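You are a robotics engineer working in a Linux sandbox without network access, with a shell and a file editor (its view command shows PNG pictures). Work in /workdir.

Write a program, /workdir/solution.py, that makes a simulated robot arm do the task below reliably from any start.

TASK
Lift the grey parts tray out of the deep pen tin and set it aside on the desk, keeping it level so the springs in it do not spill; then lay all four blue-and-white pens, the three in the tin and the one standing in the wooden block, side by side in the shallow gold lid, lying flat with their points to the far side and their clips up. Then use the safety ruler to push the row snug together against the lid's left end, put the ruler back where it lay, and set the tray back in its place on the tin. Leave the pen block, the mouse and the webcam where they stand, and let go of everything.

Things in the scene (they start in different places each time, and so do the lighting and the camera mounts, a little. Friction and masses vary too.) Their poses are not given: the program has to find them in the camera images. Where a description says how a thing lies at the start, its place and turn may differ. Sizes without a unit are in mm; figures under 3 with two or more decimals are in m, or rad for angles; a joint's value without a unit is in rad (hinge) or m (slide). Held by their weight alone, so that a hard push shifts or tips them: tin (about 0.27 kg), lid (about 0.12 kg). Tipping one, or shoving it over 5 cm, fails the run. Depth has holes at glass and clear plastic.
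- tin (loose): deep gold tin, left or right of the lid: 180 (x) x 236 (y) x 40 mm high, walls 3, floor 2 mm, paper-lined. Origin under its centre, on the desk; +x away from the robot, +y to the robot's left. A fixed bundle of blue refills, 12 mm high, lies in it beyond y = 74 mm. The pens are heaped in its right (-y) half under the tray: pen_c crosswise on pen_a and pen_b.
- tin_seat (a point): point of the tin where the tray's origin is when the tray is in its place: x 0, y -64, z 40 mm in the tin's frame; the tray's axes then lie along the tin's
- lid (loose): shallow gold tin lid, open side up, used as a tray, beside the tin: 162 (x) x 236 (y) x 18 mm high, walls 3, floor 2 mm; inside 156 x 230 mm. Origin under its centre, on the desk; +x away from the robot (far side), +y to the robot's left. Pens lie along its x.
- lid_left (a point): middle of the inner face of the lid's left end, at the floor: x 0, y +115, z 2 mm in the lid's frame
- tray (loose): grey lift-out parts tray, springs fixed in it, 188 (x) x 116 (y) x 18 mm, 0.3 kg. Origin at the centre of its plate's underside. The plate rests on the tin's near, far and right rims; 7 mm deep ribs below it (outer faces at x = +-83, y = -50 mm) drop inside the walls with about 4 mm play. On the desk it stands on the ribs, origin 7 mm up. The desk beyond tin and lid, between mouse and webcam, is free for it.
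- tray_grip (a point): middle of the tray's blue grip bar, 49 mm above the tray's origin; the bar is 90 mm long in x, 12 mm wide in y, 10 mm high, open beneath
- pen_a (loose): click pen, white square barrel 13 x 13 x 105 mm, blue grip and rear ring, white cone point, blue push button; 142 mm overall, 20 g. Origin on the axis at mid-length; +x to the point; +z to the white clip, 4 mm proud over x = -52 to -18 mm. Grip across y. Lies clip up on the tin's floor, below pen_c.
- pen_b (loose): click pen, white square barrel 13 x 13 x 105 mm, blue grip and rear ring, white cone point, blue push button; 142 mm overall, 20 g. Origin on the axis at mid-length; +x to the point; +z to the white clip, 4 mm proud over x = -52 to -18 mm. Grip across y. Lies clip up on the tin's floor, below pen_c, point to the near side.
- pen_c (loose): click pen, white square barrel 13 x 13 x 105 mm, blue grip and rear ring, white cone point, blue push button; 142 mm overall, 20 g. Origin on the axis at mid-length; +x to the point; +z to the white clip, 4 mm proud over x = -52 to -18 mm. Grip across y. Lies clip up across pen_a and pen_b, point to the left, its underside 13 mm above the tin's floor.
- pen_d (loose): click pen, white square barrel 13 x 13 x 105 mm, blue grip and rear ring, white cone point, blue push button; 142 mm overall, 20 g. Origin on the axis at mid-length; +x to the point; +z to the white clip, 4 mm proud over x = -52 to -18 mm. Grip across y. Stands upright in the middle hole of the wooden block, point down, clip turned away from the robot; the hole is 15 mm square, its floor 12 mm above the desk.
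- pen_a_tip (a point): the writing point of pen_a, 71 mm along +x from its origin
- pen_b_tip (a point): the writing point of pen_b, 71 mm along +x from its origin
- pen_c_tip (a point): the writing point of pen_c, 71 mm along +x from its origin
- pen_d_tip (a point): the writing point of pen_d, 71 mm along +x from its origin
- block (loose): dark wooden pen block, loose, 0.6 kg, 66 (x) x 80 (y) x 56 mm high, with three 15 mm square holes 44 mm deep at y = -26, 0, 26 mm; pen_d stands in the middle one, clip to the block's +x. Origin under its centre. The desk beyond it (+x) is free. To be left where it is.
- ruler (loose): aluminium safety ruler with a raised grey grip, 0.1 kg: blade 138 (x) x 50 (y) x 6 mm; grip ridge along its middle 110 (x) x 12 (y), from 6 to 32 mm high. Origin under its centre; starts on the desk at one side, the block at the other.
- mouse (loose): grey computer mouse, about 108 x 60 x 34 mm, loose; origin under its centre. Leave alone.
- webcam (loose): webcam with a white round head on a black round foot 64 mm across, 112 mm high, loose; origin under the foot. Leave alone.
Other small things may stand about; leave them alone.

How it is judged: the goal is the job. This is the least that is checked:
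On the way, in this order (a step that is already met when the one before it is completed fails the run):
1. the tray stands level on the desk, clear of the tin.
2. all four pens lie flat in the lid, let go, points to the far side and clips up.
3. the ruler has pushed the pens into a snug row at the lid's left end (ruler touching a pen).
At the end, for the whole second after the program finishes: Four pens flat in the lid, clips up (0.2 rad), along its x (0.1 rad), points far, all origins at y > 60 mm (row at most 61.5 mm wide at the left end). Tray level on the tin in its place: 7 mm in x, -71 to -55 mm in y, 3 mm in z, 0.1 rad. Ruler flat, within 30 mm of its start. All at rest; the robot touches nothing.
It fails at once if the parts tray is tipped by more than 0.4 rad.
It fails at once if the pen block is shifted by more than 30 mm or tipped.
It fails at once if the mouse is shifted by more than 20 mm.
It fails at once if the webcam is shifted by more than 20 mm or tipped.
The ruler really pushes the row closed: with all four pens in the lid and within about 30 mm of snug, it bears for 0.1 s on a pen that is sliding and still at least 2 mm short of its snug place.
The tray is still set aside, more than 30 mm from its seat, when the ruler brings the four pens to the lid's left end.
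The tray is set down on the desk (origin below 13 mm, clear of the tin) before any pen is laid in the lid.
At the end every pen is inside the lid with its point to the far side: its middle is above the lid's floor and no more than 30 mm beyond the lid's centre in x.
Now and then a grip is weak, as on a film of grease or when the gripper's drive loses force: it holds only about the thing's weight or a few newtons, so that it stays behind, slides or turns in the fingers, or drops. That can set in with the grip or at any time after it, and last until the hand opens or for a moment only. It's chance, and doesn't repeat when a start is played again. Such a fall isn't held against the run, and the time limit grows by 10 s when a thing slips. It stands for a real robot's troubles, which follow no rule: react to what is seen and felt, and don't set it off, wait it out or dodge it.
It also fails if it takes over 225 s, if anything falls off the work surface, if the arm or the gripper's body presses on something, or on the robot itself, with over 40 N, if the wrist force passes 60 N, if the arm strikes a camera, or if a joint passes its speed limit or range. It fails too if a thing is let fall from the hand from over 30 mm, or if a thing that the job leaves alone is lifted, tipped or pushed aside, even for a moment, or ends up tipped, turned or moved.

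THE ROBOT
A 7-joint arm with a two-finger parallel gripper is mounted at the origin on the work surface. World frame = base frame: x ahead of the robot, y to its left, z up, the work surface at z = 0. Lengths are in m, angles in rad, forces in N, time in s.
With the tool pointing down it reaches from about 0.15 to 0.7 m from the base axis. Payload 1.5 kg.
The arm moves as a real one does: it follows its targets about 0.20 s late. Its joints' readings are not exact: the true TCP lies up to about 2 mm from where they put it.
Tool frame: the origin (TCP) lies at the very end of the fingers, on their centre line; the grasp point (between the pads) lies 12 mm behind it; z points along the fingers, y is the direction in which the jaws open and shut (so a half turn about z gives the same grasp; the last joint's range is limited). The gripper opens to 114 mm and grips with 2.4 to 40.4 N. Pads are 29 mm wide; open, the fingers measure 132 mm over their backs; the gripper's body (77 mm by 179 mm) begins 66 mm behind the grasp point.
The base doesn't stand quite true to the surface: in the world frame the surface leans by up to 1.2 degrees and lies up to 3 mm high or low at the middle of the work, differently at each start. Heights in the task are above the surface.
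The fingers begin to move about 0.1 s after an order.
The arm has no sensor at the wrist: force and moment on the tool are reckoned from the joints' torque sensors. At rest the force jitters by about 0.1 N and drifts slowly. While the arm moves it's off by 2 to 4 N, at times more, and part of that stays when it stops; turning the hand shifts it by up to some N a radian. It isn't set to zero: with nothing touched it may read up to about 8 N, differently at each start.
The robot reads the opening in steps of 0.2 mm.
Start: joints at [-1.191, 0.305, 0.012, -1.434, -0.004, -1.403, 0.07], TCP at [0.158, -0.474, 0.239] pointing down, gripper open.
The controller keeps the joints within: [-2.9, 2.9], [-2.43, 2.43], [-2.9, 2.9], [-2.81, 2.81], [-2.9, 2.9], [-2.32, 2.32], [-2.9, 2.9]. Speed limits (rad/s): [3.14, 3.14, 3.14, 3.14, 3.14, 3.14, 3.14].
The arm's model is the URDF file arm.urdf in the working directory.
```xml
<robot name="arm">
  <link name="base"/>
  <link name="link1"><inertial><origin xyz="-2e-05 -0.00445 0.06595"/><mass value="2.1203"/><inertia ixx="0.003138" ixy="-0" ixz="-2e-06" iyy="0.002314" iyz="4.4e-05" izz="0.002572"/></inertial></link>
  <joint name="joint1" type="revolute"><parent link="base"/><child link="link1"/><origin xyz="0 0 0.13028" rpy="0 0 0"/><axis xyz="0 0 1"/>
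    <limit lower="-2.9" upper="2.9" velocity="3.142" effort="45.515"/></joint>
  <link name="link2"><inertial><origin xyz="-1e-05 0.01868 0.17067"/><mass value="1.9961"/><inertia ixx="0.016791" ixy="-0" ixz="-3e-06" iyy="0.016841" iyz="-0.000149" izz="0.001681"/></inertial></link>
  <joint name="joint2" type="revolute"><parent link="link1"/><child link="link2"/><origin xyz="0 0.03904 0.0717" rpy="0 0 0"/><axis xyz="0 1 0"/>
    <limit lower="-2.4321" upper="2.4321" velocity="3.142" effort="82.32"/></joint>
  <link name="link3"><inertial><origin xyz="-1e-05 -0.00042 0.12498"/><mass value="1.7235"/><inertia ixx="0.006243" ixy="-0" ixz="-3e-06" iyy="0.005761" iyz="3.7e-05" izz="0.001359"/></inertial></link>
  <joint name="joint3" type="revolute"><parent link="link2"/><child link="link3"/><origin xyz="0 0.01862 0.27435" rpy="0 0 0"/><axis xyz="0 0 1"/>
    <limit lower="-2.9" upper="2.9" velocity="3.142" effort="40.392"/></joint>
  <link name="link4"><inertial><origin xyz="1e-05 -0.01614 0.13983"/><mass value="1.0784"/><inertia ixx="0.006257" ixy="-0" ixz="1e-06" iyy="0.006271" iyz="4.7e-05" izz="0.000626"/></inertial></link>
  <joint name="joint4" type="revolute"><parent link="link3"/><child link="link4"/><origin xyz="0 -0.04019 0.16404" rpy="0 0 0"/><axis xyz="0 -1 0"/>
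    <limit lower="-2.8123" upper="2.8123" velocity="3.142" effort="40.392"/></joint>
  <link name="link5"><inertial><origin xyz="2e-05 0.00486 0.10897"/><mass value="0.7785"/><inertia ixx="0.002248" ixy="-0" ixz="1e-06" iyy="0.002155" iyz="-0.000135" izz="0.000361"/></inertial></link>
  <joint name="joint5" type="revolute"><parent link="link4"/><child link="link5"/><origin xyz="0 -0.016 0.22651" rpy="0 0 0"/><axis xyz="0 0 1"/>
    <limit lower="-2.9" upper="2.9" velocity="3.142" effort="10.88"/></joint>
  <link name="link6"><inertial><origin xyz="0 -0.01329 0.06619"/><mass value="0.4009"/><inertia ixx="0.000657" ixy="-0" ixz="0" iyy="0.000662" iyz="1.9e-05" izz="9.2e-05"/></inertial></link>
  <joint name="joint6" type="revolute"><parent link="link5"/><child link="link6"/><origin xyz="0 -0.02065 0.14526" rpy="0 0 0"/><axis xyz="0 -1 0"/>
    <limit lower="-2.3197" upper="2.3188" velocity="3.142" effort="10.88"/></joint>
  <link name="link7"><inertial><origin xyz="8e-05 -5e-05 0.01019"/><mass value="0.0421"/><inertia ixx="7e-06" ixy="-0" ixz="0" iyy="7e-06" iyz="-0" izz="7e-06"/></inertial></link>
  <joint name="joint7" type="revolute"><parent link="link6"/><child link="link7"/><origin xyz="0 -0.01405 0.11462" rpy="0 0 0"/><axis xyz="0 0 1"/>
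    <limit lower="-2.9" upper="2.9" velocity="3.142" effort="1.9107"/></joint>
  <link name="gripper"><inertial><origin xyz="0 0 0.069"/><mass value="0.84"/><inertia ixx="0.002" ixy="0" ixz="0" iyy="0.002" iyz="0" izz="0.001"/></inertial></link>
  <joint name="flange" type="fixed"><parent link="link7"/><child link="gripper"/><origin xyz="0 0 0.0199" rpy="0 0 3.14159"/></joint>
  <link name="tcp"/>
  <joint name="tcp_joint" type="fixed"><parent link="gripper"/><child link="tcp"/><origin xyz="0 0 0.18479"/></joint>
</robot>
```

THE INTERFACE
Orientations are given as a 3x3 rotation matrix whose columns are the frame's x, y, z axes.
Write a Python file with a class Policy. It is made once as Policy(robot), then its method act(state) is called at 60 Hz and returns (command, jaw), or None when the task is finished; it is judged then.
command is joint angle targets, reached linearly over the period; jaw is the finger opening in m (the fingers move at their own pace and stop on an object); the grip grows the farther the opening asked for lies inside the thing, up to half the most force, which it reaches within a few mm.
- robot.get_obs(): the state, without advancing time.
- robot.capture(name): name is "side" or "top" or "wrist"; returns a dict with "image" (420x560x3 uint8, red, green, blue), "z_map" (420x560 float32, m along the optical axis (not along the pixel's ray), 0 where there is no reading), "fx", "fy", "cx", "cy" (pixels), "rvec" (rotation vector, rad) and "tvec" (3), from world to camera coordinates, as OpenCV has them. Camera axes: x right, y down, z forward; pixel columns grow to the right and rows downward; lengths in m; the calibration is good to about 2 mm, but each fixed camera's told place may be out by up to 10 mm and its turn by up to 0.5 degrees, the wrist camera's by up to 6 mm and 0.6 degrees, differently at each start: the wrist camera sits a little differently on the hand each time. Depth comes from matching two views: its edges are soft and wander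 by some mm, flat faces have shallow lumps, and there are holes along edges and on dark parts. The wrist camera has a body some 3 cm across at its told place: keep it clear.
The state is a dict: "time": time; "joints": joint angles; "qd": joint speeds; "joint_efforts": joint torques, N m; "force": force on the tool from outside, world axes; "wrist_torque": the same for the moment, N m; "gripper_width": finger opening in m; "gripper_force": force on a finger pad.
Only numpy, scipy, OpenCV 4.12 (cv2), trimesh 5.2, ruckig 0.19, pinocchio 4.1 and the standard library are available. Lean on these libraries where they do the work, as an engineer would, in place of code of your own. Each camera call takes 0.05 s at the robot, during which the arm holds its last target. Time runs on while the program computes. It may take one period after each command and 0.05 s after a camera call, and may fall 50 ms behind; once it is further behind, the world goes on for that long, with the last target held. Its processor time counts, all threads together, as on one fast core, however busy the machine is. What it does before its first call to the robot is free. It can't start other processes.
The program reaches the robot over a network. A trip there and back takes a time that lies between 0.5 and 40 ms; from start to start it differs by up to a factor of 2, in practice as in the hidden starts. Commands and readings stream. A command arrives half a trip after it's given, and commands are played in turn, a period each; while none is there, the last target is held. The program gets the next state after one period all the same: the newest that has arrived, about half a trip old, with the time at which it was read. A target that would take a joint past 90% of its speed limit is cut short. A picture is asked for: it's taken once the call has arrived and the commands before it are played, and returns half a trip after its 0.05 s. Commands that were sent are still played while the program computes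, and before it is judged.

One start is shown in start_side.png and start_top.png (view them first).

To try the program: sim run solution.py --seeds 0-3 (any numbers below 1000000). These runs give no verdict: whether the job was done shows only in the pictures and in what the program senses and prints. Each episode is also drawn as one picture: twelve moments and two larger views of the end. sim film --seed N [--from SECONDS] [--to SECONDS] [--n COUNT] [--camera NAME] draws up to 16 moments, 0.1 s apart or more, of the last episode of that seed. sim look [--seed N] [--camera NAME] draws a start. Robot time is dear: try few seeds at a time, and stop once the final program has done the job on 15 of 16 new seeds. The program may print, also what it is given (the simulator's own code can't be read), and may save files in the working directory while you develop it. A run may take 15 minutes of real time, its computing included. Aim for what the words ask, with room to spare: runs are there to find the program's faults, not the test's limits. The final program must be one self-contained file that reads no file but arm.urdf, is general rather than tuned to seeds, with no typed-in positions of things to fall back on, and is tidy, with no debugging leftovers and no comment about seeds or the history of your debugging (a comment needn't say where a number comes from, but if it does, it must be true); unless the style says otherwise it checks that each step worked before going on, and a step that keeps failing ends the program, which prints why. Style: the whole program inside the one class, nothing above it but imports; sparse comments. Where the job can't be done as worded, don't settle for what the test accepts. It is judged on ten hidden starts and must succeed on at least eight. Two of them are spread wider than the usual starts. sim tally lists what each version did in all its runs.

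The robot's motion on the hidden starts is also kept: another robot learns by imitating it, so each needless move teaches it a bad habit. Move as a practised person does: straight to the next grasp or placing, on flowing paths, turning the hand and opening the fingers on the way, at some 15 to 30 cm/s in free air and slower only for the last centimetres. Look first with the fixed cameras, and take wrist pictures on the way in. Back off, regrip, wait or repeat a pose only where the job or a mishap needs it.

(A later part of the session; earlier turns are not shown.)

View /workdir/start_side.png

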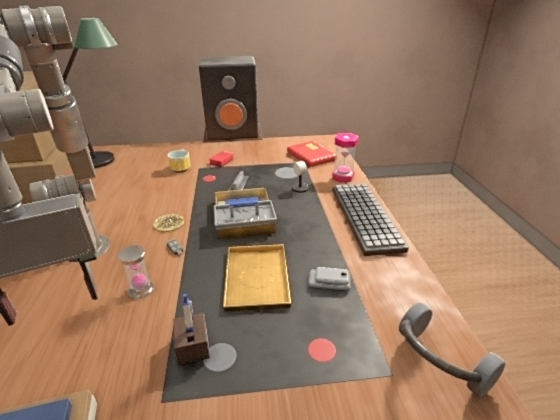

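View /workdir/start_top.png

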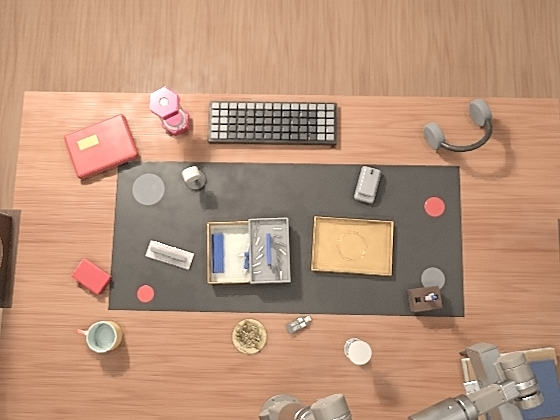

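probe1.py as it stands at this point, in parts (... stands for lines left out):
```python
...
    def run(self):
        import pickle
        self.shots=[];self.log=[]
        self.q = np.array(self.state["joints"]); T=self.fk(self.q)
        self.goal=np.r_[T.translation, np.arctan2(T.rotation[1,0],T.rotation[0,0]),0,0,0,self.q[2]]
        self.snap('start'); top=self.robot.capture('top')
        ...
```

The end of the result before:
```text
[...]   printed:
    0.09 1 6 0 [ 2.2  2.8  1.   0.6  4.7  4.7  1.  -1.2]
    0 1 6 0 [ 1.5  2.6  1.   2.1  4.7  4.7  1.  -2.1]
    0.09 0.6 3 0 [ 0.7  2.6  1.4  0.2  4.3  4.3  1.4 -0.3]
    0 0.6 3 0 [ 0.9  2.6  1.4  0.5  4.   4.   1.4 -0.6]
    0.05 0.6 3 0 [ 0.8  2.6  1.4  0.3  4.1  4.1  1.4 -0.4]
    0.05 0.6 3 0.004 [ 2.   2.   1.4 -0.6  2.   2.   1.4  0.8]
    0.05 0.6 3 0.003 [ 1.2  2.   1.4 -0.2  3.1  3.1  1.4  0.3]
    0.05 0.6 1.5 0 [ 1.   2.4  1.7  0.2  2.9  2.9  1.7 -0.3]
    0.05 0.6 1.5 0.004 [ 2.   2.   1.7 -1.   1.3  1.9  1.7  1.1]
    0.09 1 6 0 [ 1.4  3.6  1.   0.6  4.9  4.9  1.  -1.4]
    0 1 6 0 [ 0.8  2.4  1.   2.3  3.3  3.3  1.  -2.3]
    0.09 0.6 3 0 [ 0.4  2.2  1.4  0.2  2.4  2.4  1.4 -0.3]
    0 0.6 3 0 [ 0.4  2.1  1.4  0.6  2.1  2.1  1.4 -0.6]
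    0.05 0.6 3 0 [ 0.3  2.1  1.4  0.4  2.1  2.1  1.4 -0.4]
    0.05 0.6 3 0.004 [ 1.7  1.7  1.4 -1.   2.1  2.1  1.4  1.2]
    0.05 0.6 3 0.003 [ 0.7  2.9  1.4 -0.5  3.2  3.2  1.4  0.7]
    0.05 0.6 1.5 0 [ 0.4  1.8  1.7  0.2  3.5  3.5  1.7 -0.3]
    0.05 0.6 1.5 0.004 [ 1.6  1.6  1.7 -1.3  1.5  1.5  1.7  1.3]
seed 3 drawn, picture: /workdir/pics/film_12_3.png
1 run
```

```bash
cd /workdir; python3 - <<'E'
from ed import *
f='t1.py'
rep('return self.q + self.fade + v * self.LEAD + self.FF*np.tanh(v/.01), self.jaw','''old=self.way;self.way=np.clip(old+v*self.DT/.0002,-1,1);self.kick=self.kick*self.DEC+(self.way-old)*self.FF/2
        return self.q + self.fade + v * self.LEAD + self.kick, self.jaw''',f)
rep('FF=0;JK=6','FF=0;JK=6;way=0;kick=0;DEC=.95',f)
between('            for self.LEAD,a','                out=[]','''            for self.LEAD,a,self.JK,self.FF,self.DEC in ((.07,.7,4,F,.95),(.07,.7,4,F*1.5,.95),(.07,.7,4,F*1.5,.92),(.07,.7,4,np.array([0,.006,0,.002,0,0,0]),.95),(.07,.7,4,np.array([0,.006,0,.006,0,0,0]),.95)):
''',f)
rep('np.max(self.FF)','self.FF,self.DEC',f)
E
sim run t1.py --seeds 4
```

```text
seed 4: ran (31.37 s, 0.32 s of it while the program computed)
  peaks (forces smoothed over 0.04 s; joint_speed as a share of its limit): {'wrist_N': 1.52, 'joint_speed': 0.2}
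  printed:
    0.07 0.7 4 [0.    0.004 0.    0.003 0.    0.    0.   ] 0.95 [ 0.4  2.5  1.2  0.4  2.5  2.5  1.2 -0.4]
    0.07 0.7 4 [0.     0.006  0.     0.0045 0.     0.     0.    ] 0.95 [ 0.2  1.2  1.2  0.2  1.9  1.9  1.2 -0.3]
    0.07 0.7 4 [0.     0.006  0.     0.0045 0.     0.     0.    ] 0.92 [ 0.5  1.3  1.2  0.5  2.2  2.2  1.2 -0.5]
    0.07 0.7 4 [0.    0.006 0.    0.002 0.    0.    0.   ] 0.95 [ 0.5  1.8  1.2  0.4  2.9  2.9  1.2 -0.4]
    0.07 0.7 4 [0.    0.006 0.    0.006 0.    0.    0.   ] 0.95 [ 0.2  0.8  1.2  0.2  1.4  1.4  1.2 -0.3]
    0.07 0.7 4 [0.    0.004 0.    0.003 0.    0.    0.   ] 0.95 [ 0.4  1.2  1.2  0.4  2.8  2.8  1.2 -0.5]
    0.07 0.7 4 [0.     0.006  0.     0.0045 0.     0.     0.    ] 0.95 [ 0.8  1.   1.2  0.3  1.3  1.3  1.2 -0.4]
    0.07 0.7 4 [0.     0.006  0.     0.0045 0.     0.     0.    ] 0.92 [ 0.4  1.2  1.2  0.6  1.   1.   1.2 -0.6]
    0.07 0.7 4 [0.    0.006 0.    0.002 0.    0.    0.   ] 0.95 [ 0.4  1.6  1.2  0.4  3.   3.   1.2 -0.4]
    0.07 0.7 4 [0.    0.006 0.    0.006 0.    0.    0.   ] 0.95 [ 0.7  0.7  1.2  0.2  0.8  0.8  1.2 -0.3]
seed 4 drawn, picture: /workdir/pics/film_13_4.png
1 run
```

```bash
cd /workdir; python3 - <<'E'
from ed import *
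rep('''    DT, LEAD = 1 / 60, 0.09
''','''    DT, LEAD = 1 / 60, 0.07
    STICTION = np.array([0.002, 0.006, 0, 0.006, 0, 0, 0])
''')
rep('0.071, 0.0365, -0.062','0.071, 0.0357, -0.0615')
rep('''    BITE = 0.021
''','''    BENCH = -0.06
    BITE = 0.021
''')
rep('''        self.pose = self.held = None
''','''        self.pose = self.held = self.dropped = None
        self.fade, self.way = np.zeros(7), np.zeros(7)
''')
rep('self.q, self.fade = np.array(self.state["joints"]), np.zeros(7)','self.q = np.array(self.state["joints"])')
rep('''        self.filled, self.loose, self.pen_in_block = set(), [], True
''','''        self.filled, self.loose = set(), []
        self.pen_in_block, self.heap_seen, self.pens_astray, self.row_snug = True, False, False, False
''')
rep('        self.row_snug = False\n','')
rep('''< self.held - 0.005:
                self.held = None
''','''< self.held:
                self.held, self.dropped = None, self.pose[[0, 1, 3]]
''')
between('        self.fade *= 0.93','    # ---- the job','''        # Leading the targets makes up for part of the lag; a fading kick frees a joint that reverses.
        step = self.q - before
        way = np.clip(self.way + step / 0.0002, -1, 1)
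        self.fade, self.way = 0.95 * self.fade + (way - self.way) / 2 * self.STICTION, way
        return self.q + self.fade + step * self.LEAD / self.DT, self.jaw

''')
rep('speed=0.28, accel=1.0, path=None, least=None','speed=0.28, accel=0.9, path=None')
rep('limits.target_position, limits.minimum_duration = [1.0], least','limits.target_position = [1.0]')
rep('[6 * accel / span]','[5 * accel / span]')
rep('''        yield from self.take_tray(lambda: self.aside[2])
        turned = self.goal[3] - self.tray[2]
        yield from self.travel(self.hand(self.aside, 0.07, self.aside[2] + turned), 0.097, 0.094, hang=0.04)
''','''        lift = yield from self.take_tray(self.aside)
        yield from self.travel(self.hand(self.aside, 0.07, self.aside[2] + self.turned), lift, lift - 0.006, 0.04)
''')
rep('''        yield from self.take_tray(lambda: self.tin[2])
        turned = self.goal[3] - self.tray[2]
''','''        lift = yield from self.take_tray(self.on(self.tin, 0, self.SEAT_Y))
''')
rep('seat[2] + turned), 0.1, 0.094, hang=0.04)','seat[2] + self.turned), lift, lift - 0.006, 0.04)')
between('    def take_tray(','        if self.ruler_home is None','''    def take_tray(self, target):
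        """Grips the tray by its bar; tells how high the hand must carry it."""
        self.tray = self.last_known(self.tray)
        height = 0.115 if self.inside(self.tin, self.TIN, self.tray, 0.06) else 0.08
        guess = self.choose_grasp(self.tray, height, target, target[2] - self.tray[2])
        bar = yield from self.approach(guess, height + 0.05, self.find_bar, 0.05, "the tray")
        grasp = self.grasp_on(bar, self.BITE - 0.005, guess[3])
        self.turned = grasp[3] - self.tray[2]
        yield from self.grip(grasp, bar["at"][2] + 0.012, 0.034, 0.012)
        del self.marks["tray"]
        return 0.1 + 0.1 * abs(grasp[4])

    def last_known(self, place):
        dropped, self.dropped = self.dropped, None
        return place if dropped is None else dropped - [0, 0, self.turned]

    def use_ruler(self):
        self.ruler = self.last_known(self.ruler)
        target = self.ruler_home if self.row_snug else self.lid
        guess = self.choose_grasp(self.ruler, 0.06, target, self.wrap(target[2] - self.ruler[2], np.pi))
        ridge = yield from self.approach(guess, 0.11, self.find_ridge, 0.06, "the ruler")
        self.turned = 0.0
''')
rep('''        yield from self.set_down(home, 0.032)
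''','''        self.ruler = home
        yield from self.set_down(home, 0.032)
''')
rep('''        top = self.FLOOR + 0.003 + 0.032
''','''        self.ruler, top = self.on(self.lid, 0, start), self.FLOOR + 0.003 + 0.032
''')
rep('self.holding(view, self.on(self.lid, 0, start), top)','self.holding(view, self.ruler, top)')
between('    def lay_next_pen(','    def lay_pen(','''    def lay_next_pen(self):
        if self.pens_astray or self.heap_seen and not self.loose:
            yield from self.search_pens()
        if len(self.filled) == 4:
            return
        slot = min(set(range(4)) - self.filled)
        self.pens_astray = True
        if self.pen_in_block:
            hold = yield from self.take_upright_pen()
        else:
            hold = yield from self.take_lying_pen(slot)
        picked = self.goal[:2].copy()
        try:
            yield from self.lay_pen(self.SLOTS[slot] if hold["clip_up"] else self.BENCH, hold)
        except self.Mishap:
            if self.dropped is not None and np.linalg.norm(self.dropped[:2] - picked) < 0.004:
                self.dropped, self.pens_astray = None, False
                self.pen_in_block = "pen" not in hold
                self.loose += [hold["pen"]] if "pen" in hold else []
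            raise
        yield from self.leave(lambda view: self.review(view) and (slot in self.filled or not hold["clip_up"]) or None,
                              0.085, 0.045)
        self.pens_astray = hold["clip_up"] and slot not in self.filled
        if slot not in self.filled:
            raise self.Mishap("the pen does not lie as it should")

    def search_pens(self):
        """Look about from higher up until the missing pen turns up."""
        first = self.goal if self.dropped is None else self.dropped
        places = [first[:2], self.lid[:2], self.tin[:2], self.block[:2]]
        places += [p + [dx, 0] for p in places for dx in (-0.14, 0.14)]
        self.dropped, self.pens_astray, seen = None, False, []
        known = len(self.filled) + len(self.loose)
        for place in places:
            yaw = self.reachable_yaw(self.lid, 0.15, self.lid[2])
            spot = self.on(np.r_[place, yaw], -0.04, 0)
            if self.swivel(spot, 0.17, yaw) is None or spot[0] < 0.3 or any((abs(place - p) < [0.04, 0.1]).all() for p in seen):
                continue
            seen.append(place)
            yield from self.travel(self.hand(spot, 0.15, yaw), 0.15, self.goal[2] + 0.04, jaw=0.114)
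            yield from self.arrive(0.2)
            view = self.look()
            if (abs(place - self.lid[:2]) < [0.04, 0.14]).all():
                self.lid = self.find_rim(view, self.lid, self.LID, self.LID_RIM)
                self.filled = set()
            self.review(view)
            if len(self.filled) + len(self.loose) > min(known, 3) or self.pen_in_block:
                return
        if not self.loose and self.heap_seen:
            raise self.GiveUp("a pen is nowhere to be seen")

    def take_upright_pen(self):
        self.marks["block"] = np.array([np.r_[self.block[:2], 0.158]])
        # Where the block stands far out, the hand leans outwards to reach it.
        lean = next((a for a in (0, 0.15) if self.swivel(self.block, 0.225, self.block[2], -a) is not None), 0.3)
        guess = self.hand(self.block, 0.172, np.clip(self.block[2], -0.4, 0.4), -lean)
        self.pen_in_block = False
        top = yield from self.approach(guess, 0.195, self.find_upright_pen, 0.04, "the pen in the block")
        self.pen_in_block, self.pens_astray = True, False
        at = np.r_[top, 0.128] + 0.0075 * self.turn(self.block[2], -lean, 0)[:, 2]
        yield from self.grip(self.hand(at, at[2], self.block[2], -lean), 0.16, 0.032, self.PEN)
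        self.pen_in_block, self.pens_astray = False, True
        self.marks["block"] = self.outline(self.block, self.BLOCK, self.BLOCK_TOP)
        return dict(side=1, droop=np.pi / 2 + lean, along=-0.045, depth=0.0075, clip_up=True)

    def take_lying_pen(self, slot):
        if not self.loose:
            place = self.on(self.tin, 0, -0.05)
            self.loose = [dict(at=np.r_[place[:2], 0.02], yaw=place[2] + np.pi / 2, view=None)]
        target = self.on(self.lid, 0, self.SLOTS[slot])

        def plan():
            place = np.r_[pen["at"][:2], pen["yaw"]]
            height = max(0.06, pen["at"][2] + 0.035)
            return self.choose_grasp(place, height, target, self.wrap(target[2] - place[2]), either_way=True)

        def find(view):
            self.review(view)
            near = [p for p in self.loose if p["view"] is view and np.linalg.norm(p["at"] - pen["at"]) < 0.045]
            return min(near, key=lambda p: np.linalg.norm(p["at"] - pen["at"]) - 3 * p["at"][2], default=None)

        pens = [p for p in self.loose if self.inside(self.lid, self.LID, p["at"], 0.03)] or self.loose
        highest = max(p["at"][2] for p in pens)
        pen = min((p for p in pens if p["at"][2] > highest - 0.005), key=lambda p: abs(self.wrap(p["yaw"] - self.lid[2])))
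        self.heap_seen |= bool(self.inside(self.tin, self.TIN, pen["at"], 0))
        for _ in range(5):
            self.loose = [p for p in self.loose if p is not pen]
            pen = yield from self.approach(plan(), 0.11, find, 0.045, "the pen")
            along, opening, crowded = self.finger_room(pen)
            x, y = self.within(self.lid, pen["at"])
            if crowded:
                yield from self.roll_pen(pen, -crowded)
            elif not pen["clip_up"] and abs(x) < 0.012 and abs(y - self.BENCH) < 0.035:
                yield from self.roll_pen(pen, -self.clip_side(pen) or np.sign(self.BENCH - y))
            else:
                break
        else:
            raise self.Mishap("the pen will not roll over")
        self.loose = [p for p in self.loose if p is not pen]
        self.tin = self.find_rim(pen["view"], self.tin, self.TIN, self.TIN_RIM)
        grasp = self.grasp_on(dict(pen, at=pen["at"] + along * pen["axis"]), 0.0045, plan()[3])
        yield from self.grip(grasp, 0.047, opening, self.PEN)
        side = np.sign(np.cos(grasp[3] - pen["yaw"]))
        return dict(side=side, droop=0.0, along=along, depth=0.004, clip_up=pen["clip_up"], pen=pen)

    def roll_pen(self, pen, way):
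        """Roll a pen a quarter turn to its left (+1) or right (-1) with the shut fingertips on its leading edge."""
        print(f"{self.state['time']:5.1f} s  rolling a pen over")
        place = np.r_[pen["at"][:2], pen["yaw"]]
        yaw, top = self.reachable_yaw(place, 0.03, pen["yaw"]), pen["at"][2] + self.PEN / 2
        self.jaw = 0.0
        yield from self.lower(self.hand(self.on(place, 0, way * 0.012), top - 0.002, yaw), 0.047)
        sweep = self.on(place, 0, way * 0.018)[:2] - place[:2]
        self.stroke(np.r_[sweep, -0.001, 0, 0, 0, 0], 0.03)
        yield from self.until(0)
        pen["at"] = pen["at"] + np.r_[sweep, 0] * 0.7

''')
rep('''    def lay_pen(self, slot, hold):
        y, side = self.SLOTS[slot], hold["side"]
''','''    def lay_pen(self, y, hold):
        side = hold["side"]
''')
rep('0.0025) + self.FLOOR + lift','0.003) + self.FLOOR + lift')
rep('''            self.jaw = self.held - 0.0012
''','''            self.jaw = self.state["gripper_width"] - 0.0012
            self.held = self.jaw + 0.0004
''')
rep('''        self.held = self.state["gripper_width"]
''','''        if self.state["gripper_force"] < 10:
            raise self.Mishap("the grip is weak")
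        self.held = self.state["gripper_width"] - 0.005
''')
rep('for tick in range(60):','for tick in range(36):')
rep('''            width = min(np.ptp(flat @ side[:2]), 0.013)
''','''            width = 0.012 if np.ptp(flat @ side[:2]) > 0.0095 else 0.007
''')
rep('(top - 0.45 * width','(top - 0.5 * width')
between('            if (abs(x) < 0.01 and abs(y - self.SLOTS','    def pen_in_hand','''            in_slot = abs(x) < 0.012 and abs(y - self.SLOTS[slot]) < 0.008 and abs(self.wrap(pen["yaw"] - self.lid[2])) < 0.15
            if in_slot and (slot in self.filled or pen["clip_up"] and pen["at"][2] < 0.0125 and abs(pen["pitch"]) < 0.06):
                self.filled.add(slot)
            elif not self.inside(self.lid, self.LID, pen["at"], 0) or pen["clear"]:
                self.loose.append(pen)
        return True

    def pen_frame(self, pen):
        return pin.rpy.rpyToMatrix(0, pen["pitch"], pen["yaw"])

    def finger_room(self, pen):
        """Where along a lying pen, and how far open, the fingers fit beside it; else the side that is too crowded."""
        P = self.cloud(pen["view"], 2).reshape(-1, 3)
        P = P[P[:, 2] < pen["view"]["tool"].translation[2] - 0.015]
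        x, y, z = ((P - pen["at"]) @ self.pen_frame(pen)).T
        beside = (z > 0) & (abs(y) > 0.0115) & (abs(y) < 0.03)
        x, y = x[beside], y[beside]
        for opening in (0.026, 0.021, 0.017):
            for along in (0, -0.01, 0.01, -0.022, 0.03, -0.035):
                if np.sum((abs(x - along) < 0.018) & (abs(y) < opening / 2 + 0.0105)) < 8:
                    return along, opening, 0
        return 0, 0.017, np.sign(np.mean(np.sign(y[(abs(x) < 0.018) & (abs(y) < 0.019)])) + 0.01)

    def clip_side(self, pen):
        """To which side the white clip of a pen lying in the lid sticks out; 0 if to neither."""
        x, y = np.meshgrid(np.r_[-0.046:-0.024:6j, -0.012:0.012:6j], np.linspace(-0.013, 0.013, 40), indexing="ij")
        shade = self.sample(pen["view"], pen["view"]["rgb"].astype("f4"), pen["at"] + np.dstack([x, y, 0 * x]) @ self.pen_frame(pen).T)
        white = shade[..., 2] > 0.72 * shade[..., 0]
        right, left = (white[:6].mean(0) - white[6:].mean(0)).reshape(2, -1).sum(1) * 0.026 / 39
        print("DBG clip", right, left)
        return np.sign(left - right) * (abs(left - right) > 0.0015)

''')
rep('''@ pin.rpy.rpyToMatrix(0, pen["pitch"], pen["yaw"]).T
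''','''@ self.pen_frame(pen).T
''')
rep('''            elif not self.inside(self.lid, self.LID, pen["at"], 0) or pen["clear"]:
''','''            else:
''')
E
python3 mk.py; sim run dev.py --seeds 2,3
```

```text
seed 2: ran (60.62 s, 0.42 s of it while the program computed)
  peaks (forces smoothed over 0.04 s; joint_speed as a share of its limit): {'wrist_N': 5.79, 'joint_speed': 0.63}
  printed:
    DBG holding slope 0.000 z -22.2 n 159
      6.9 s  setting the tray aside: ok
    DBG rim 0.056 [569.5 423.7 -77.9] [0.74 0.41 0.73 0.75]
    DBG block [ 0.56896353  0.42418331 -0.08792107] 19 [575.22377455 421.71632443]
    DBG rim 0.018 [520.1 219.4 -84.2] [0.51 0.   0.04 0.52]
    DBG inhand {'side': 1, 'droop': 1.5707963267948966, 'along': -0.045, 'depth': 0.0075, 'clip_up': True} -> -45.1 droop 0.309 y -0.1 len 34.8
    DBG pen [-1.  91.5  9.4] yaw 0.001 pitch -0.010 True [33.7 11.5 13.9  5.3 99. ]
     16.9 s  laying a pen: ok
    DBG pen [   3.2 -354.2   22. ] yaw 1.506 pitch -0.012 True [32.6 12.9 10.4  5.2 99. ]
    DBG pen [   5.4 -319.9    8.7] yaw 3.089 pitch -0.021 True [33.3 12.3 14.7  5.3 98.5]
    DBG rim 0.04 [496.1 -97.1 -77.2] [0.62 0.61 0.34 0.19]
    DBG rim 0.018 [517.9 221.6 -76.6] [ 0.71 -0.    0.48  0.29]
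    DBG inhand {'side': np.float64(1.0), 'droop': 0.0, 'along': 0, 'depth': 0.004, 'clip_up': np.True_, 'pen': {'at': array([ 0.49348609, -0.13383071,  0.02197114]), 'axis': array([0.14847687, 0.98883744, 0.01245509]), 'view': {'rgb': array([[[ 79,  72,  64],
            [ 74,  67,  59],
            [ 80,  73,  65],
            ...,
            [ 73,  66,  59],
            [ 71,  63,  57],
            [ 70,  62,  56]],
    
           [[ 74,  68,  59],
            [ 76,  69,  61],
            [ 77,  70,  62],
            ...,
            [ 69,  62,  55],
            [ 71,  64,  58],
            [ 69,  62,  56]],
    
           [[ 76,  69,  61],
            [ 79,  72,  64],
            [ 83,  76,  68],
            ...,
            [ 70,  63,  57],
            [ 69,  62,  56],
            [ 67,  60,  54]],
    
           ...,
    
           [[134, 116,  97],
            [138, 120, 101],
            [135, 117,  98],
            ...,
            [133, 116,  98],
            [130, 113,  96],
            [132, 115,  98]],
    
           [[137, 119, 100],
            [134, 116,  98],
            [137, 119, 100],
            ...,
            [132, 115,  98],
            [133, 116,  99],
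            [132, 115,  98]],
    
           [[138, 121, 102],
            [135, 117,  98],
            [132, 114,  96],
            ...,
            [133, 116,  99],
            [134, 117, 100],
            [133, 116,  99]]], shape=(420, 560, 3), dtype=uint8), 'z': array([[0.23877719, 0.23953627, 0.23864199, ..., 0.2408032 , 0.23938859,
            0.23993878],
           [0.24004248, 0.23897521, 0.23866938, ..., 0.24050744, 0.24005346,
            0.2397816 ],
           [0.23690721, 0.23751688, 0.2401644 , ..., 0.240195  , 0.2399644 ,
            0.24011096],
           ...,
           [0.06188534, 0.06245192, 0.06122315, ..., 0.06277294, 0.06307448,
            0.06278732],
           [0.06202598, 0.06353291, 0.06264608, ..., 0.0614945 , 0.06162342,
            0.06252445],
           [0.06179796, 0.06273318, 0.06231995, ..., 0.06220095, 0.06253105,
            0.06232424]], shape=(420, 560), dtype=float32), 'pose': SE3(array([[ 0.98949429, -0.14045921, -0.03423815,  0.49110855],[-0.14456553, -0.95907649, -0.24346064, -0.05318121],[ 0.00135929,  0.24585257, -0.96930628,  0.26963683],[ 0. ,  0. ,  0. ,  1. ]])), 'f': array([337.31930044, 337.31930044]), 'c': array([280.58688857, 214.0844926 ]), 'tool': SE3(array([[ 0.14967046,  0.98871572,  0.00632335,  0.4914574 ],[ 0.98873021, -0.14964476, -0.00436147, -0.12650919],[-0.003366  ,  0.00690487, -0.9999705 ,  0.1051785 ],[ 0. ,  0. ,  0. ,  1. ]]))}, 'yaw': np.float64(1.4217567850375852), 'pitch': np.float64(-0.012455410254179075), 'clip_up': np.True_, 'dbg': (np.float64(0.03263285333028266), np.float64(0.01286461209522833), np.float64(0.010443318685615438), np.float64(0.005205623588787592), np.float64(0.09896891011987287))}} -> -0.0 droop -0.030 y 0.0 len 34.1
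    DBG pen [ 0.9 90.6  8.9] yaw -0.002 pitch -0.016 True [33.8 11.9 12.3  5.4 99.8]
    DBG pen [-0.2 65.4  8.9] yaw 0.001 pitch -0.012 True [33.7 11.7 11.4  5.  99.4]
     24.1 s  laying a pen: ok
    DBG pen [   2.7 -392.4    8.3] yaw 0.234 pitch -0.016 True [33.3 13.7 12.4  5.4 99. ]
    DBG pen [   3.9 -320.9    8.5] yaw 3.075 pitch -0.020 True [34.4 12.  15.8  4.6 96.8]
    DBG rim 0.04 [496.1 -95.8 -77.2] [0.71 0.13 0.52 0.37]
    DBG rim 0.018 [519.2 221.1 -72.4] [0.03 0.77 0.51 0.3 ]
    DBG inhand {'side': np.float64(-1.0), 'droop': 0.0, 'along': -0.01, 'depth': 0.004, 'clip_up': np.True_, 'pen': {'at': array([ 0.49729276, -0.09866541,  0.00850617]), 'axis': array([-0.98962905,  0.14225964,  0.01991326]), 'view': {'rgb': array([[[100,  91,  83],
            [ 98,  89,  81],
            [ 96,  87,  78],
            ...,
            [ 45,  41,  35],
            [ 49,  45,  39],
            [ 45,  40,  35]],
    
           [[ 99,  91,  82],
            [ 99,  90,  82],
            [ 94,  85,  76],
            ...,
            [ 56,  51,  46],
            [ 49,  44,  38],
            [ 56,  52,  46]],
    
           [[ 99,  91,  82],
            [102,  93,  84],
            [ 94,  86,  77],
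            ...,
            [ 50,  45,  39],
            [ 62,  57,  51],
            [ 56,  52,  45]],
    
           ...,
    
           [[ 78,  65,  53],
            [ 78,  65,  53],
            [ 76,  63,  50],
            ...,
            [ 73,  59,  48],
            [ 76,  62,  51],
            [ 71,  58,  47]],
    
           [[ 75,  62,  50],
            [ 78,  65,  53],
            [ 78,  65,  53],
            ...,
            [ 71,  57,  46],
            [ 67,  53,  42],
            [ 74,  60,  49]],
    
           [[ 78,  65,  53],
            [ 78,  65,  52],
            [ 77,  63,  51],
            ...,
            [ 73,  60,  48],
            [ 75,  61,  50],
            [ 72,  59,  47]]], shape=(420, 560, 3), dtype=uint8), 'z': array([[0.24258593, 0.24063656, 0.24298397, ..., 0.24203612, 0.24217485,
            0.24252945],
           [0.24142753, 0.24214633, 0.24341254, ..., 0.24309365, 0.24202956,
            0.24313334],
           [0.24287112, 0.2425125 , 0.2430288 , ..., 0.24227245, 0.2430269 ,
            0.24301428],
           ...,
           [0.06271008, 0.06307867, 0.0618049 , ..., 0.06235849, 0.06120957,
            0.06215319],
           [0.06281449, 0.06112395, 0.0624928 , ..., 0.06278476, 0.06173136,
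            0.06148413],
           [0.06141871, 0.06088603, 0.0622361 , ..., 0.06348463, 0.06191791,
            0.0626903 ]], shape=(420, 560), dtype=float32), 'pose': SE3(array([[-0.13000218, -0.96409189, -0.23157344,  0.57340637],[-0.99151218,  0.12599599,  0.03207206, -0.08078418],[-0.00174308,  0.23377732, -0.9722886 ,  0.27124785],[ 0. ,  0. ,  0. ,  1. ]])), 'f': array([337.31930044, 337.31930044]), 'c': array([280.58688857, 214.0844926 ]), 'tool': SE3(array([[ 0.99078438, -0.13516409,  0.00877384,  0.50219187],[-0.13512352, -0.99081581, -0.00506602, -0.08197027],[ 0.009378  ,  0.00383378, -0.99994868,  0.10586723],[ 0. ,  0. ,  0. ,  1. ]]))}, 'yaw': np.float64(2.9988202535338604), 'pitch': np.float64(-0.019914575126396557), 'clip_up': np.True_, 'dbg': (np.float64(0.03442685957104457), np.float64(0.011953018333201044), np.float64(0.015807795739966025), np.float64(0.004614594175957705), np.float64(0.0967976373212902))}} -> -11.1 droop 0.004 y 0.1 len 19.0
    DBG pen [-0.8 37.1  8.9] yaw 0.006 pitch -0.012 True [33.9 11.1 15.   4.2 96.3]
    DBG pen [ 3.8 65.7  8.9] yaw 0.003 pitch -0.015 True [34.2 11.8 17.6  3.9 97.2]
     31.5 s  laying a pen: ok
    DBG pen [  -0.6 -392.     8.6] yaw 0.220 pitch -0.004 True [33.  12.6 11.6  5.  98.2]
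    DBG rim 0.04 [495.7 -96.2 -80.6] [0.68 0.36 0.57 0.36]
    DBG rim 0.018 [517.1 221.9 -75.8] [0.68 0.13 0.57 0.39]
    DBG inhand {'side': np.float64(1.0), 'droop': 0.0, 'along': 0, 'depth': 0.004, 'clip_up': np.True_, 'pen': {'at': array([ 0.49034514, -0.16982453,  0.00864016]), 'axis': array([0.98918033, 0.14665716, 0.00373435]), 'view': {'rgb': array([[[ 28,  15,   5],
            [ 34,  22,  13],
            [ 75,  64,  55],
            ...,
            [156, 146, 137],
            [152, 143, 133],
            [154, 145, 135]],
    
           [[ 30,  18,   8],
            [ 32,  21,  11],
            [ 64,  54,  45],
            ...,
            [156, 147, 137],
            [154, 145, 135],
            [154, 146, 136]],
    
           [[ 29,  17,   6],
            [ 35,  24,  13],
            [ 48,  38,  28],
            ...,
            [158, 149, 139],
            [154, 145, 135],
            [158, 149, 139]],
    
           ...,
    
           [[111,  94,  77],
            [113,  96,  78],
            [109,  91,  74],
            ...,
            [ 97,  82,  68],
            [ 99,  84,  70],
            [ 99,  85,  71]],
    
           [[115,  98,  80],
            [115,  98,  80],
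            [117, 100,  82],
            ...,
            [ 97,  82,  68],
            [101,  86,  72],
            [101,  87,  73]],
    
           [[116,  99,  81],
            [115,  97,  80],
            [118, 101,  83],
            ...,
            [100,  85,  71],
            [ 97,  83,  69],
            [ 95,  80,  67]]], shape=(420, 560, 3), dtype=uint8), 'z': array([[0.24250247, 0.24129252, 0.24094091, ..., 0.21228726, 0.21231063,
            0.2136787 ],
           [0.241     , 0.24094613, 0.24099298, ..., 0.21243592, 0.21361038,
            0.21285835],
           [0.24296351, 0.24086985, 0.24104872, ..., 0.21392693, 0.21273953,
            0.21304373],
           ...,
           [0.06322863, 0.06199403, 0.0626775 , ..., 0.06221656, 0.06162857,
            0.06361704],
           [0.06262079, 0.06213773, 0.06178318, ..., 0.06282344, 0.06173515,
            0.06325707],
           [0.06158371, 0.06171953, 0.06100973, ..., 0.06250812, 0.06310588,
            0.0615179 ]], shape=(420, 560), dtype=float32), 'pose': SE3(array([[ 0.29744163, -0.92791888, -0.22471099,  0.55739876],[-0.95473728, -0.28852258, -0.07232872, -0.11906401],[ 0.00228099,  0.23605353, -0.97173738,  0.27150945],[ 0. ,  0. ,  0. ,  1. ]])), 'f': array([337.31930044, 337.31930044]), 'c': array([280.58688857, 214.0844926 ]), 'tool': SE3(array([[ 0.95622441,  0.29247992,  0.0095068 ,  0.49306344],[ 0.29252622, -0.95624963, -0.00388114, -0.15073251],[ 0.00795572,  0.00649223, -0.99994728,  0.10633762],[ 0. ,  0. ,  0. ,  1. ]]))}, 'yaw': np.float64(0.14718906863830628), 'pitch': np.float64(-0.003734361225649759), 'clip_up': np.True_, 'dbg': (np.float64(0.03299584028428216), np.float64(0.012557364937611521), np.float64(0.01163241839740031), np.float64(0.0050062785074536115), np.float64(0.09815766682126947))}} -> 0.2 droop -0.030 y -0.0 len 33.7
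    DBG pen [ 1.4 90.7  8.6] yaw 0.001 pitch -0.007 True [33.1 12.4 13.4  5.1 98.5]
    DBG pen [-0.3 10.2  8.7] yaw -0.003 pitch -0.014 True [33.7 11.8 11.5  5.  99.5]
    DBG pen [-4.  37.   8.8] yaw 0.003 pitch -0.012 True [34.1 11.9 11.5  4.7 99.4]
     38.9 s  laying a pen: ok
    DBG rim 0.018 [517.1 222.3 -78.3] [0.64 0.23 0.67 0.34]
    DBG holding slope 0.000 z -22.2 n 157
    DBG rim 0.018 [527.8 223.3 -51.2] [0.   0.   0.37 0.  ]
    DBG row ............................######################################################################################################
    row 51.0 mm wide, lid moved 0.0 mm
    DBG holding slope 0.000 z -22.2 n 151
     52.4 s  closing the row with the ruler: ok
    DBG holding slope 0.000 z -22.3 n 155
    DBG rim 0.04 [495.8 -94.3 -76.4] [ 0.34  0.2   0.6  -0.11]
    tray on the tin: x -0.7, y -62.8, -1.0 mm high, turned -0.001
     58.8 s  putting the tray back: ok
    Done.
    saved d/run_506_-157.pkl
seed 3: ran (78.55 s, 0.39 s of it while the program computed)
  peaks (forces smoothed over 0.04 s; joint_speed as a share of its limit): {'wrist_N': 11.76, 'joint_speed': 0.57}
  printed:
    DBG holding slope 0.000 z -22.0 n 168
      7.3 s  setting the tray aside: ok
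    DBG rim 0.056 [ 553.5 -440.8  169.8] [0.66 0.54 0.75 0.72]
    DBG block [ 0.55345392 -0.45114139 -0.04271191] 27 [ 559.10967219 -438.78519904]
    DBG rim 0.018 [ 492.8 -234.2  -64.7] [0.43 0.   0.31 0.33]
    DBG inhand {'side': 1, 'droop': 1.5707963267948966, 'along': -0.045, 'depth': 0.0075, 'clip_up': True} -> -45.3 droop 0.330 y 0.1 len 35.4
    DBG pen [-1.1 91.8  9.3] yaw 0.011 pitch -0.013 True [33.6 11.9 14.2  5.5 99.1]
    DBG pen [-14.9 241.9   9.1] yaw 3.024 pitch -0.006 True [34.6 16.3 20.   6.3 96.1]
     17.4 s  laying a pen: ok
    DBG pen [-1.1 90.7  8.6] yaw 0.015 pitch -0.015 True [32.9 15.4 17.7  6.  97.8]
    DBG pen [-22.9 313.    8.3] yaw -0.025 pitch -0.013 True [33.  13.8 13.6  5.8 98.7]
    DBG pen [-15.2 274.1  21.8] yaw 1.816 pitch -0.013 True [34.6 13.  18.   5.7 97.5]
    DBG pen [-14.6 240.9   8.8] yaw 3.026 pitch -0.011 True [33.1 12.5 17.4  5.6 97.2]
    DBG rim 0.04 [490.9  77.6  15. ] [0.62 0.1  0.12 0.6 ]
     21.3 s  laying a pen: it slipped out of the fingers
    DBG pen [-0.5 90.4  7.9] yaw 0.016 pitch -0.015 True [33.5 16.  16.1  6.  96.6]
    DBG pen [-22.1 312.5   8.2] yaw -0.025 pitch -0.017 True [31.7 12.1 12.7  5.1 98.4]
    DBG pen [-18.5 272.7  21.4] yaw 1.809 pitch -0.014 True [33.  13.  15.7  5.4 98.4]
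    DBG pen [-13.7 240.4   8.3] yaw 3.026 pitch -0.013 True [32.8 12.6 14.4  5.7 97.5]
    DBG pen [-16.7 269.9  21.4] yaw 1.808 pitch -0.024 True [32.8 12.9 11.8  5.2 99.3]
    DBG pen [-20.5 310.5   8.5] yaw -0.029 pitch -0.011 True [33.5 12.  16.1  5.6 97.9]
    DBG rim 0.04 [491.8  73.6  18.4] [0.5  0.51 0.22 0.11]
    DBG rim 0.018 [ 490.7 -236.3  -60.5] [0.49 0.   0.58 0.  ]
    DBG inhand {'side': np.float64(1.0), 'droop': 0.0, 'along': 0, 'depth': 0.004, 'clip_up': np.True_, 'pen': {'at': array([0.49355856, 0.03617837, 0.02139206]), 'axis': array([-0.17191327,  0.9848298 ,  0.02358176]), 'view': {'rgb': array([[[142, 100,  70],
            [145, 103,  73],
            [150, 107,  77],
            ...,
            [169, 160, 151],
            [168, 159, 151],
            [169, 160, 152]],
    
           [[145, 103,  73],
            [141,  99,  69],
            [150, 108,  77],
            ...,
            [170, 161, 152],
            [170, 161, 153],
            [168, 159, 150]],
    
           [[143, 101,  71],
            [144, 102,  72],
            [146, 104,  74],
            ...,
            [170, 161, 152],
            [171, 162, 153],
            [169, 161, 152]],
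    
           ...,
    
           [[110,  94,  81],
            [114,  99,  85],
            [111,  95,  82],
            ...,
            [112,  97,  84],
            [115, 101,  88],
            [115, 101,  87]],
    
           [[111,  96,  83],
            [112,  97,  83],
            [113,  98,  84],
            ...,
            [108,  94,  81],
            [111,  96,  83],
            [112,  97,  84]],
    
           [[113,  98,  85],
            [110,  95,  81],
            [110,  95,  81],
            ...,
            [109,  94,  81],
            [112,  97,  84],
            [114,  99,  87]]], shape=(420, 560, 3), dtype=uint8), 'z': array([[0.26017094, 0.26004612, 0.26024103, ..., 0.2352778 , 0.2351105 ,
            0.23548761],
           [0.2585464 , 0.        , 0.26063955, ..., 0.23479854, 0.23608828,
            0.2355132 ],
           [0.2599745 , 0.26020524, 0.2601499 , ..., 0.23472978, 0.23476048,
            0.23512374],
           ...,
           [0.05616201, 0.05625876, 0.05636911, ..., 0.05600557, 0.05747186,
            0.05578354],
           [0.05569253, 0.05700195, 0.05585501, ..., 0.05663216, 0.05632298,
            0.05639823],
           [0.05630604, 0.05646833, 0.05581962, ..., 0.05617011, 0.05532091,
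            0.05594389]], shape=(420, 560), dtype=float32), 'pose': SE3(array([[ 0.9997611 ,  0.01517816,  0.01572797,  0.47652933],[ 0.01847972, -0.97123796, -0.23739276,  0.10514617],[ 0.01167242,  0.23762669, -0.97128642,  0.29444982],[ 0. ,  0. ,  0. ,  1. ]])), 'f': array([337.31930044, 337.31930044]), 'c': array([280.58688857, 214.0844926 ]), 'tool': SE3(array([[-0.01987832,  0.9997684 ,  0.00824668,  0.48939757],[ 0.99980138,  0.01986583,  0.00159379,  0.03891623],[ 0.00142959,  0.00827672, -0.99996473,  0.13287682],[ 0. ,  0. ,  0. ,  1. ]]))}, 'yaw': np.float64(1.743616393551354), 'pitch': np.float64(-0.023583948408274682), 'clip_up': np.True_, 'dbg': (np.float64(0.03278812520468023), np.float64(0.01289455198839256), np.float64(0.011818803035764042), np.float64(0.005197611730662395), np.float64(0.0992823015811625))}} -> 0.2 droop -0.036 y -1.0 len 34.0
    DBG pen [ 0.3 66.3  9.2] yaw 0.001 pitch -0.010 True [32.9 12.  12.8  4.9 99.9]
    DBG pen [-13.2 244.3   9. ] yaw 3.018 pitch -0.006 True [34.6 17.2 20.9  7.  96.1]
     29.7 s  laying a pen: ok
    DBG pen [ 0.7 93.   6.7] yaw 0.033 pitch 0.014 True [33.4 11.2 17.6  7.  97.2]
    DBG pen [-19.2 314.4   8.7] yaw -0.032 pitch -0.011 True [32.3 12.5 11.8  5.6 99.9]
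    DBG rim 0.04 [491.   77.2  18.4] [0.69 0.06 0.34 0.47]
    DBG rim 0.018 [ 490.7 -235.8  -60.5] [0.64 0.1  0.69 0.07]
    DBG inhand {'side': np.float64(1.0), 'droop': 0.0, 'along': -0.01, 'depth': 0.004, 'clip_up': np.True_, 'pen': {'at': array([0.490516  , 0.0786553 , 0.00873093]), 'axis': array([ 0.99568966, -0.09213722,  0.01062225]), 'view': {'rgb': array([[[134, 126, 120],
            [135, 128, 121],
            [135, 127, 120],
            ...,
            [ 73,  67,  61],
            [ 76,  69,  63],
            [ 72,  64,  59]],
    
           [[121, 113, 107],
            [120, 112, 106],
            [116, 108, 102],
            ...,
            [ 75,  68,  62],
            [ 78,  71,  65],
            [ 76,  69,  63]],
    
           [[111, 104,  97],
            [111, 103,  96],
            [110, 102,  96],
            ...,
            [ 74,  67,  61],
            [ 77,  71,  64],
            [ 72,  65,  59]],
    
           ...,
    
           [[105,  92,  79],
            [102,  89,  76],
            [105,  91,  79],
            ...,
            [100,  87,  75],
            [103,  90,  78],
            [ 99,  86,  73]],
    
           [[104,  90,  78],
            [103,  89,  77],
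            [100,  86,  74],
            ...,
            [105,  92,  79],
            [100,  87,  75],
            [101,  87,  75]],
    
           [[100,  87,  74],
            [104,  91,  78],
            [101,  87,  75],
            ...,
            [102,  88,  76],
            [ 98,  85,  73],
            [ 99,  86,  74]]], shape=(420, 560, 3), dtype=uint8), 'z': array([[0.20932572, 0.21126406, 0.21050191, ..., 0.23719156, 0.2385391 ,
            0.23899709],
           [0.21110797, 0.21224728, 0.21108049, ..., 0.23856163, 0.23842491,
            0.23930332],
           [0.21201679, 0.21067582, 0.21179603, ..., 0.23895201, 0.23915914,
            0.23860851],
           ...,
           [0.05559152, 0.05645471, 0.05552899, ..., 0.05703985, 0.05491825,
            0.05570532],
           [0.05544128, 0.05644375, 0.05641929, ..., 0.05529152, 0.05598363,
            0.05709251],
           [0.05465741, 0.05580781, 0.05686399, ..., 0.05595412, 0.05668727,
            0.05595495]], shape=(420, 560), dtype=float32), 'pose': SE3(array([[-0.08716475, -0.96916192, -0.230494  ,  0.56198068],[-0.99619263,  0.0844285 ,  0.02172721,  0.06003011],[-0.00159692,  0.23151028, -0.97283115,  0.26770026],[ 0. ,  0. ,  0. ,  1. ]])), 'f': array([337.31930044, 337.31930044]), 'c': array([280.58688857, 214.0844926 ]), 'tool': SE3(array([[ 0.99627319, -0.08576375,  0.0091819 ,  0.49596689],[-0.08580243, -0.99630452,  0.00390488,  0.05627348],[ 0.00881307, -0.00467816, -0.99995022,  0.105571  ],[ 0. ,  0. ,  0. ,  1. ]]))}, 'yaw': np.float64(-0.09227330391072278), 'pitch': np.float64(-0.010622446330385725), 'clip_up': np.True_, 'dbg': (np.float64(0.032326047296939976), np.float64(0.01254432498769974), np.float64(0.011815627412473106), np.float64(0.005576399748153914), np.float64(0.09991540173338195))}} -> -10.8 droop -0.022 y -1.8 len 35.0
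    DBG pen [-0.7 39.1  8.9] yaw 0.002 pitch -0.014 True [33.6 11.8 12.5  5.  99.6]
     35.9 s  laying a pen: ok
    DBG pen [-0.1 37.4  8.2] yaw 0.005 pitch -0.012 True [33.3 17.4 18.8  6.7 97.6]
    DBG pen [ 0.9 64.3  8.2] yaw 0.004 pitch -0.017 True [32.9 16.6 16.8  6.7 97.8]
    DBG pen [ 0.7 92.2  8.4] yaw 0.005 pitch -0.010 True [33.1 15.8 17.1  6.4 97.8]
    DBG pen [-12.1 242.8   8.7] yaw 3.017 pitch -0.014 True [33.6 12.5 17.1  5.9 97.4]
    DBG rim 0.04 [490.7  77.6  13.3] [0.62 0.08 0.09 0.6 ]
    DBG rim 0.018 [ 492.5 -236.6  -57.1] [0.08 0.74 0.08 0.67]
    DBG inhand {'side': np.float64(-1.0), 'droop': 0.0, 'along': -0.01, 'depth': 0.004, 'clip_up': np.True_, 'pen': {'at': array([0.49329009, 0.0072626 , 0.00866281]), 'axis': array([-0.98289272,  0.18366656,  0.01372929]), 'view': {'rgb': array([[[185, 171, 159],
            [185, 172, 159],
            [186, 173, 160],
            ...,
            [ 72,  66,  60],
            [ 68,  62,  56],
            [ 73,  67,  61]],
    
           [[185, 172, 159],
            [186, 173, 160],
            [187, 175, 161],
            ...,
            [ 69,  63,  56],
            [ 71,  65,  58],
            [ 74,  68,  61]],
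    
           [[185, 172, 159],
            [186, 173, 160],
            [185, 172, 159],
            ...,
            [ 74,  68,  62],
            [ 75,  69,  62],
            [ 71,  64,  58]],
    
           ...,
    
           [[ 91,  79,  67],
            [ 90,  78,  66],
            [ 95,  83,  71],
            ...,
            [ 85,  73,  61],
            [ 82,  69,  58],
            [ 87,  75,  63]],
    
           [[ 88,  76,  64],
            [ 92,  80,  68],
            [ 92,  79,  68],
            ...,
            [ 87,  74,  63],
            [ 89,  77,  66],
            [ 80,  68,  56]],
    
           [[ 96,  83,  72],
            [ 97,  84,  73],
            [ 94,  81,  70],
            ...,
            [ 85,  73,  62],
            [ 88,  76,  65],
            [ 85,  73,  61]]], shape=(420, 560, 3), dtype=uint8), 'z': array([[0.2379663 , 0.23891662, 0.23865888, ..., 0.2386334 , 0.2393354 ,
            0.23939049],
           [0.23864812, 0.23905142, 0.23746824, ..., 0.23891471, 0.23980762,
            0.23919934],
           [0.23836932, 0.23882063, 0.2385755 , ..., 0.2394586 , 0.24062702,
            0.23832   ],
           ...,
           [0.05589822, 0.0561622 , 0.0558928 , ..., 0.05683509, 0.05576382,
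            0.05655587],
           [0.05523269, 0.05640501, 0.05645399, ..., 0.05539558, 0.05666186,
            0.05677535],
           [0.055363  , 0.05625344, 0.05603226, ..., 0.05608338, 0.05645703,
            0.05558708]], shape=(420, 560), dtype=float32), 'pose': SE3(array([[-1.75022155e-01, -9.56817330e-01, -2.32094471e-01,  5.60325367e-01],[-9.84564094e-01,  1.70302374e-01,  4.03812587e-02, -1.80872034e-02],[ 8.88751108e-04,  2.35579497e-01, -9.71854676e-01,  2.67627595e-01],[ 0.00000000e+00,  0.00000000e+00,  0.00000000e+00,  1.00000000e+00]])), 'f': array([337.31930044, 337.31930044]), 'c': array([280.58688857, 214.0844926 ]), 'tool': SE3(array([[ 0.98479182, -0.17364921,  0.00556987,  0.49350036],[-0.17365912, -0.98480491,  0.00134388, -0.01626231],[ 0.00525188, -0.0022907 , -0.99998359,  0.10579768],[ 0. ,  0. ,  0. ,  1. ]]))}, 'yaw': np.float64(2.9568598720398747), 'pitch': np.float64(-0.013729725503280494), 'clip_up': np.True_, 'dbg': (np.float64(0.033614366648026105), np.float64(0.012455707264782675), np.float64(0.01713226443517691), np.float64(0.00587861017098506), np.float64(0.09743400728520192))}} -> -10.4 droop 0.008 y 0.5 len 18.8
    DBG pen [-0.8 10.9  8.9] yaw -0.004 pitch -0.012 True [33.7 10.4 17.   5.1 97.6]
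    DBG pen [ 2.6 39.8  8.8] yaw -0.007 pitch -0.012 True [34.2 10.4 18.   5.2 97.3]
     42.8 s  laying a pen: ok
    DBG rim 0.018 [ 490.4 -235.8  -60.5] [0.69 0.04 0.65 0.39]
    DBG holding slope 0.000 z -22.3 n 171
    DBG rim 0.018 [ 491.2 -234.4  -33.4] [0.   0.   0.26 0.  ]
    DBG row ...........................#######################################################################################################
    row 51.5 mm wide, lid moved 0.0 mm
    DBG holding slope 0.000 z -22.2 n 171
     56.9 s  closing the row with the ruler: ok
    DBG holding slope 0.000 z -22.5 n 171
    DBG rim 0.04 [485.   77.3  15.9] [ 0.02  0.23  0.52 -0.05]
    tray on the tin: x 7.3, y -61.8, -1.4 mm high, turned -0.014
     63.6 s  putting the tray back: the tray is not in its seat
    DBG holding slope 0.000 z -7.3 n 138
     68.2 s  putting the tray back: it slipped out of the fingers
    DBG holding slope 0.000 z -22.2 n 171
    DBG rim 0.04 [491.2  78.3  26.9] [ 0.46  0.17  0.41 -0.  ]
    tray on the tin: x -7.0, y -63.2, -1.0 mm high, turned -0.011
     72.6 s  putting the tray back: the tray is not in its seat
    DBG holding slope 0.000 z -22.3 n 170
    DBG rim 0.04 [487.3  78.3  -1.9] [0.39 0.08 0.53 0.  ]
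    tray on the tin: x 4.9, y -62.1, +2.7 mm high, turned 0.035
     76.7 s  putting the tray back: ok
    Done.
    saved d/run_494_3.pkl
seed 2 drawn, picture: /workdir/pics/film_15_2.png
seed 3 drawn, picture: /workdir/pics/film_15_3.png
2 run
```

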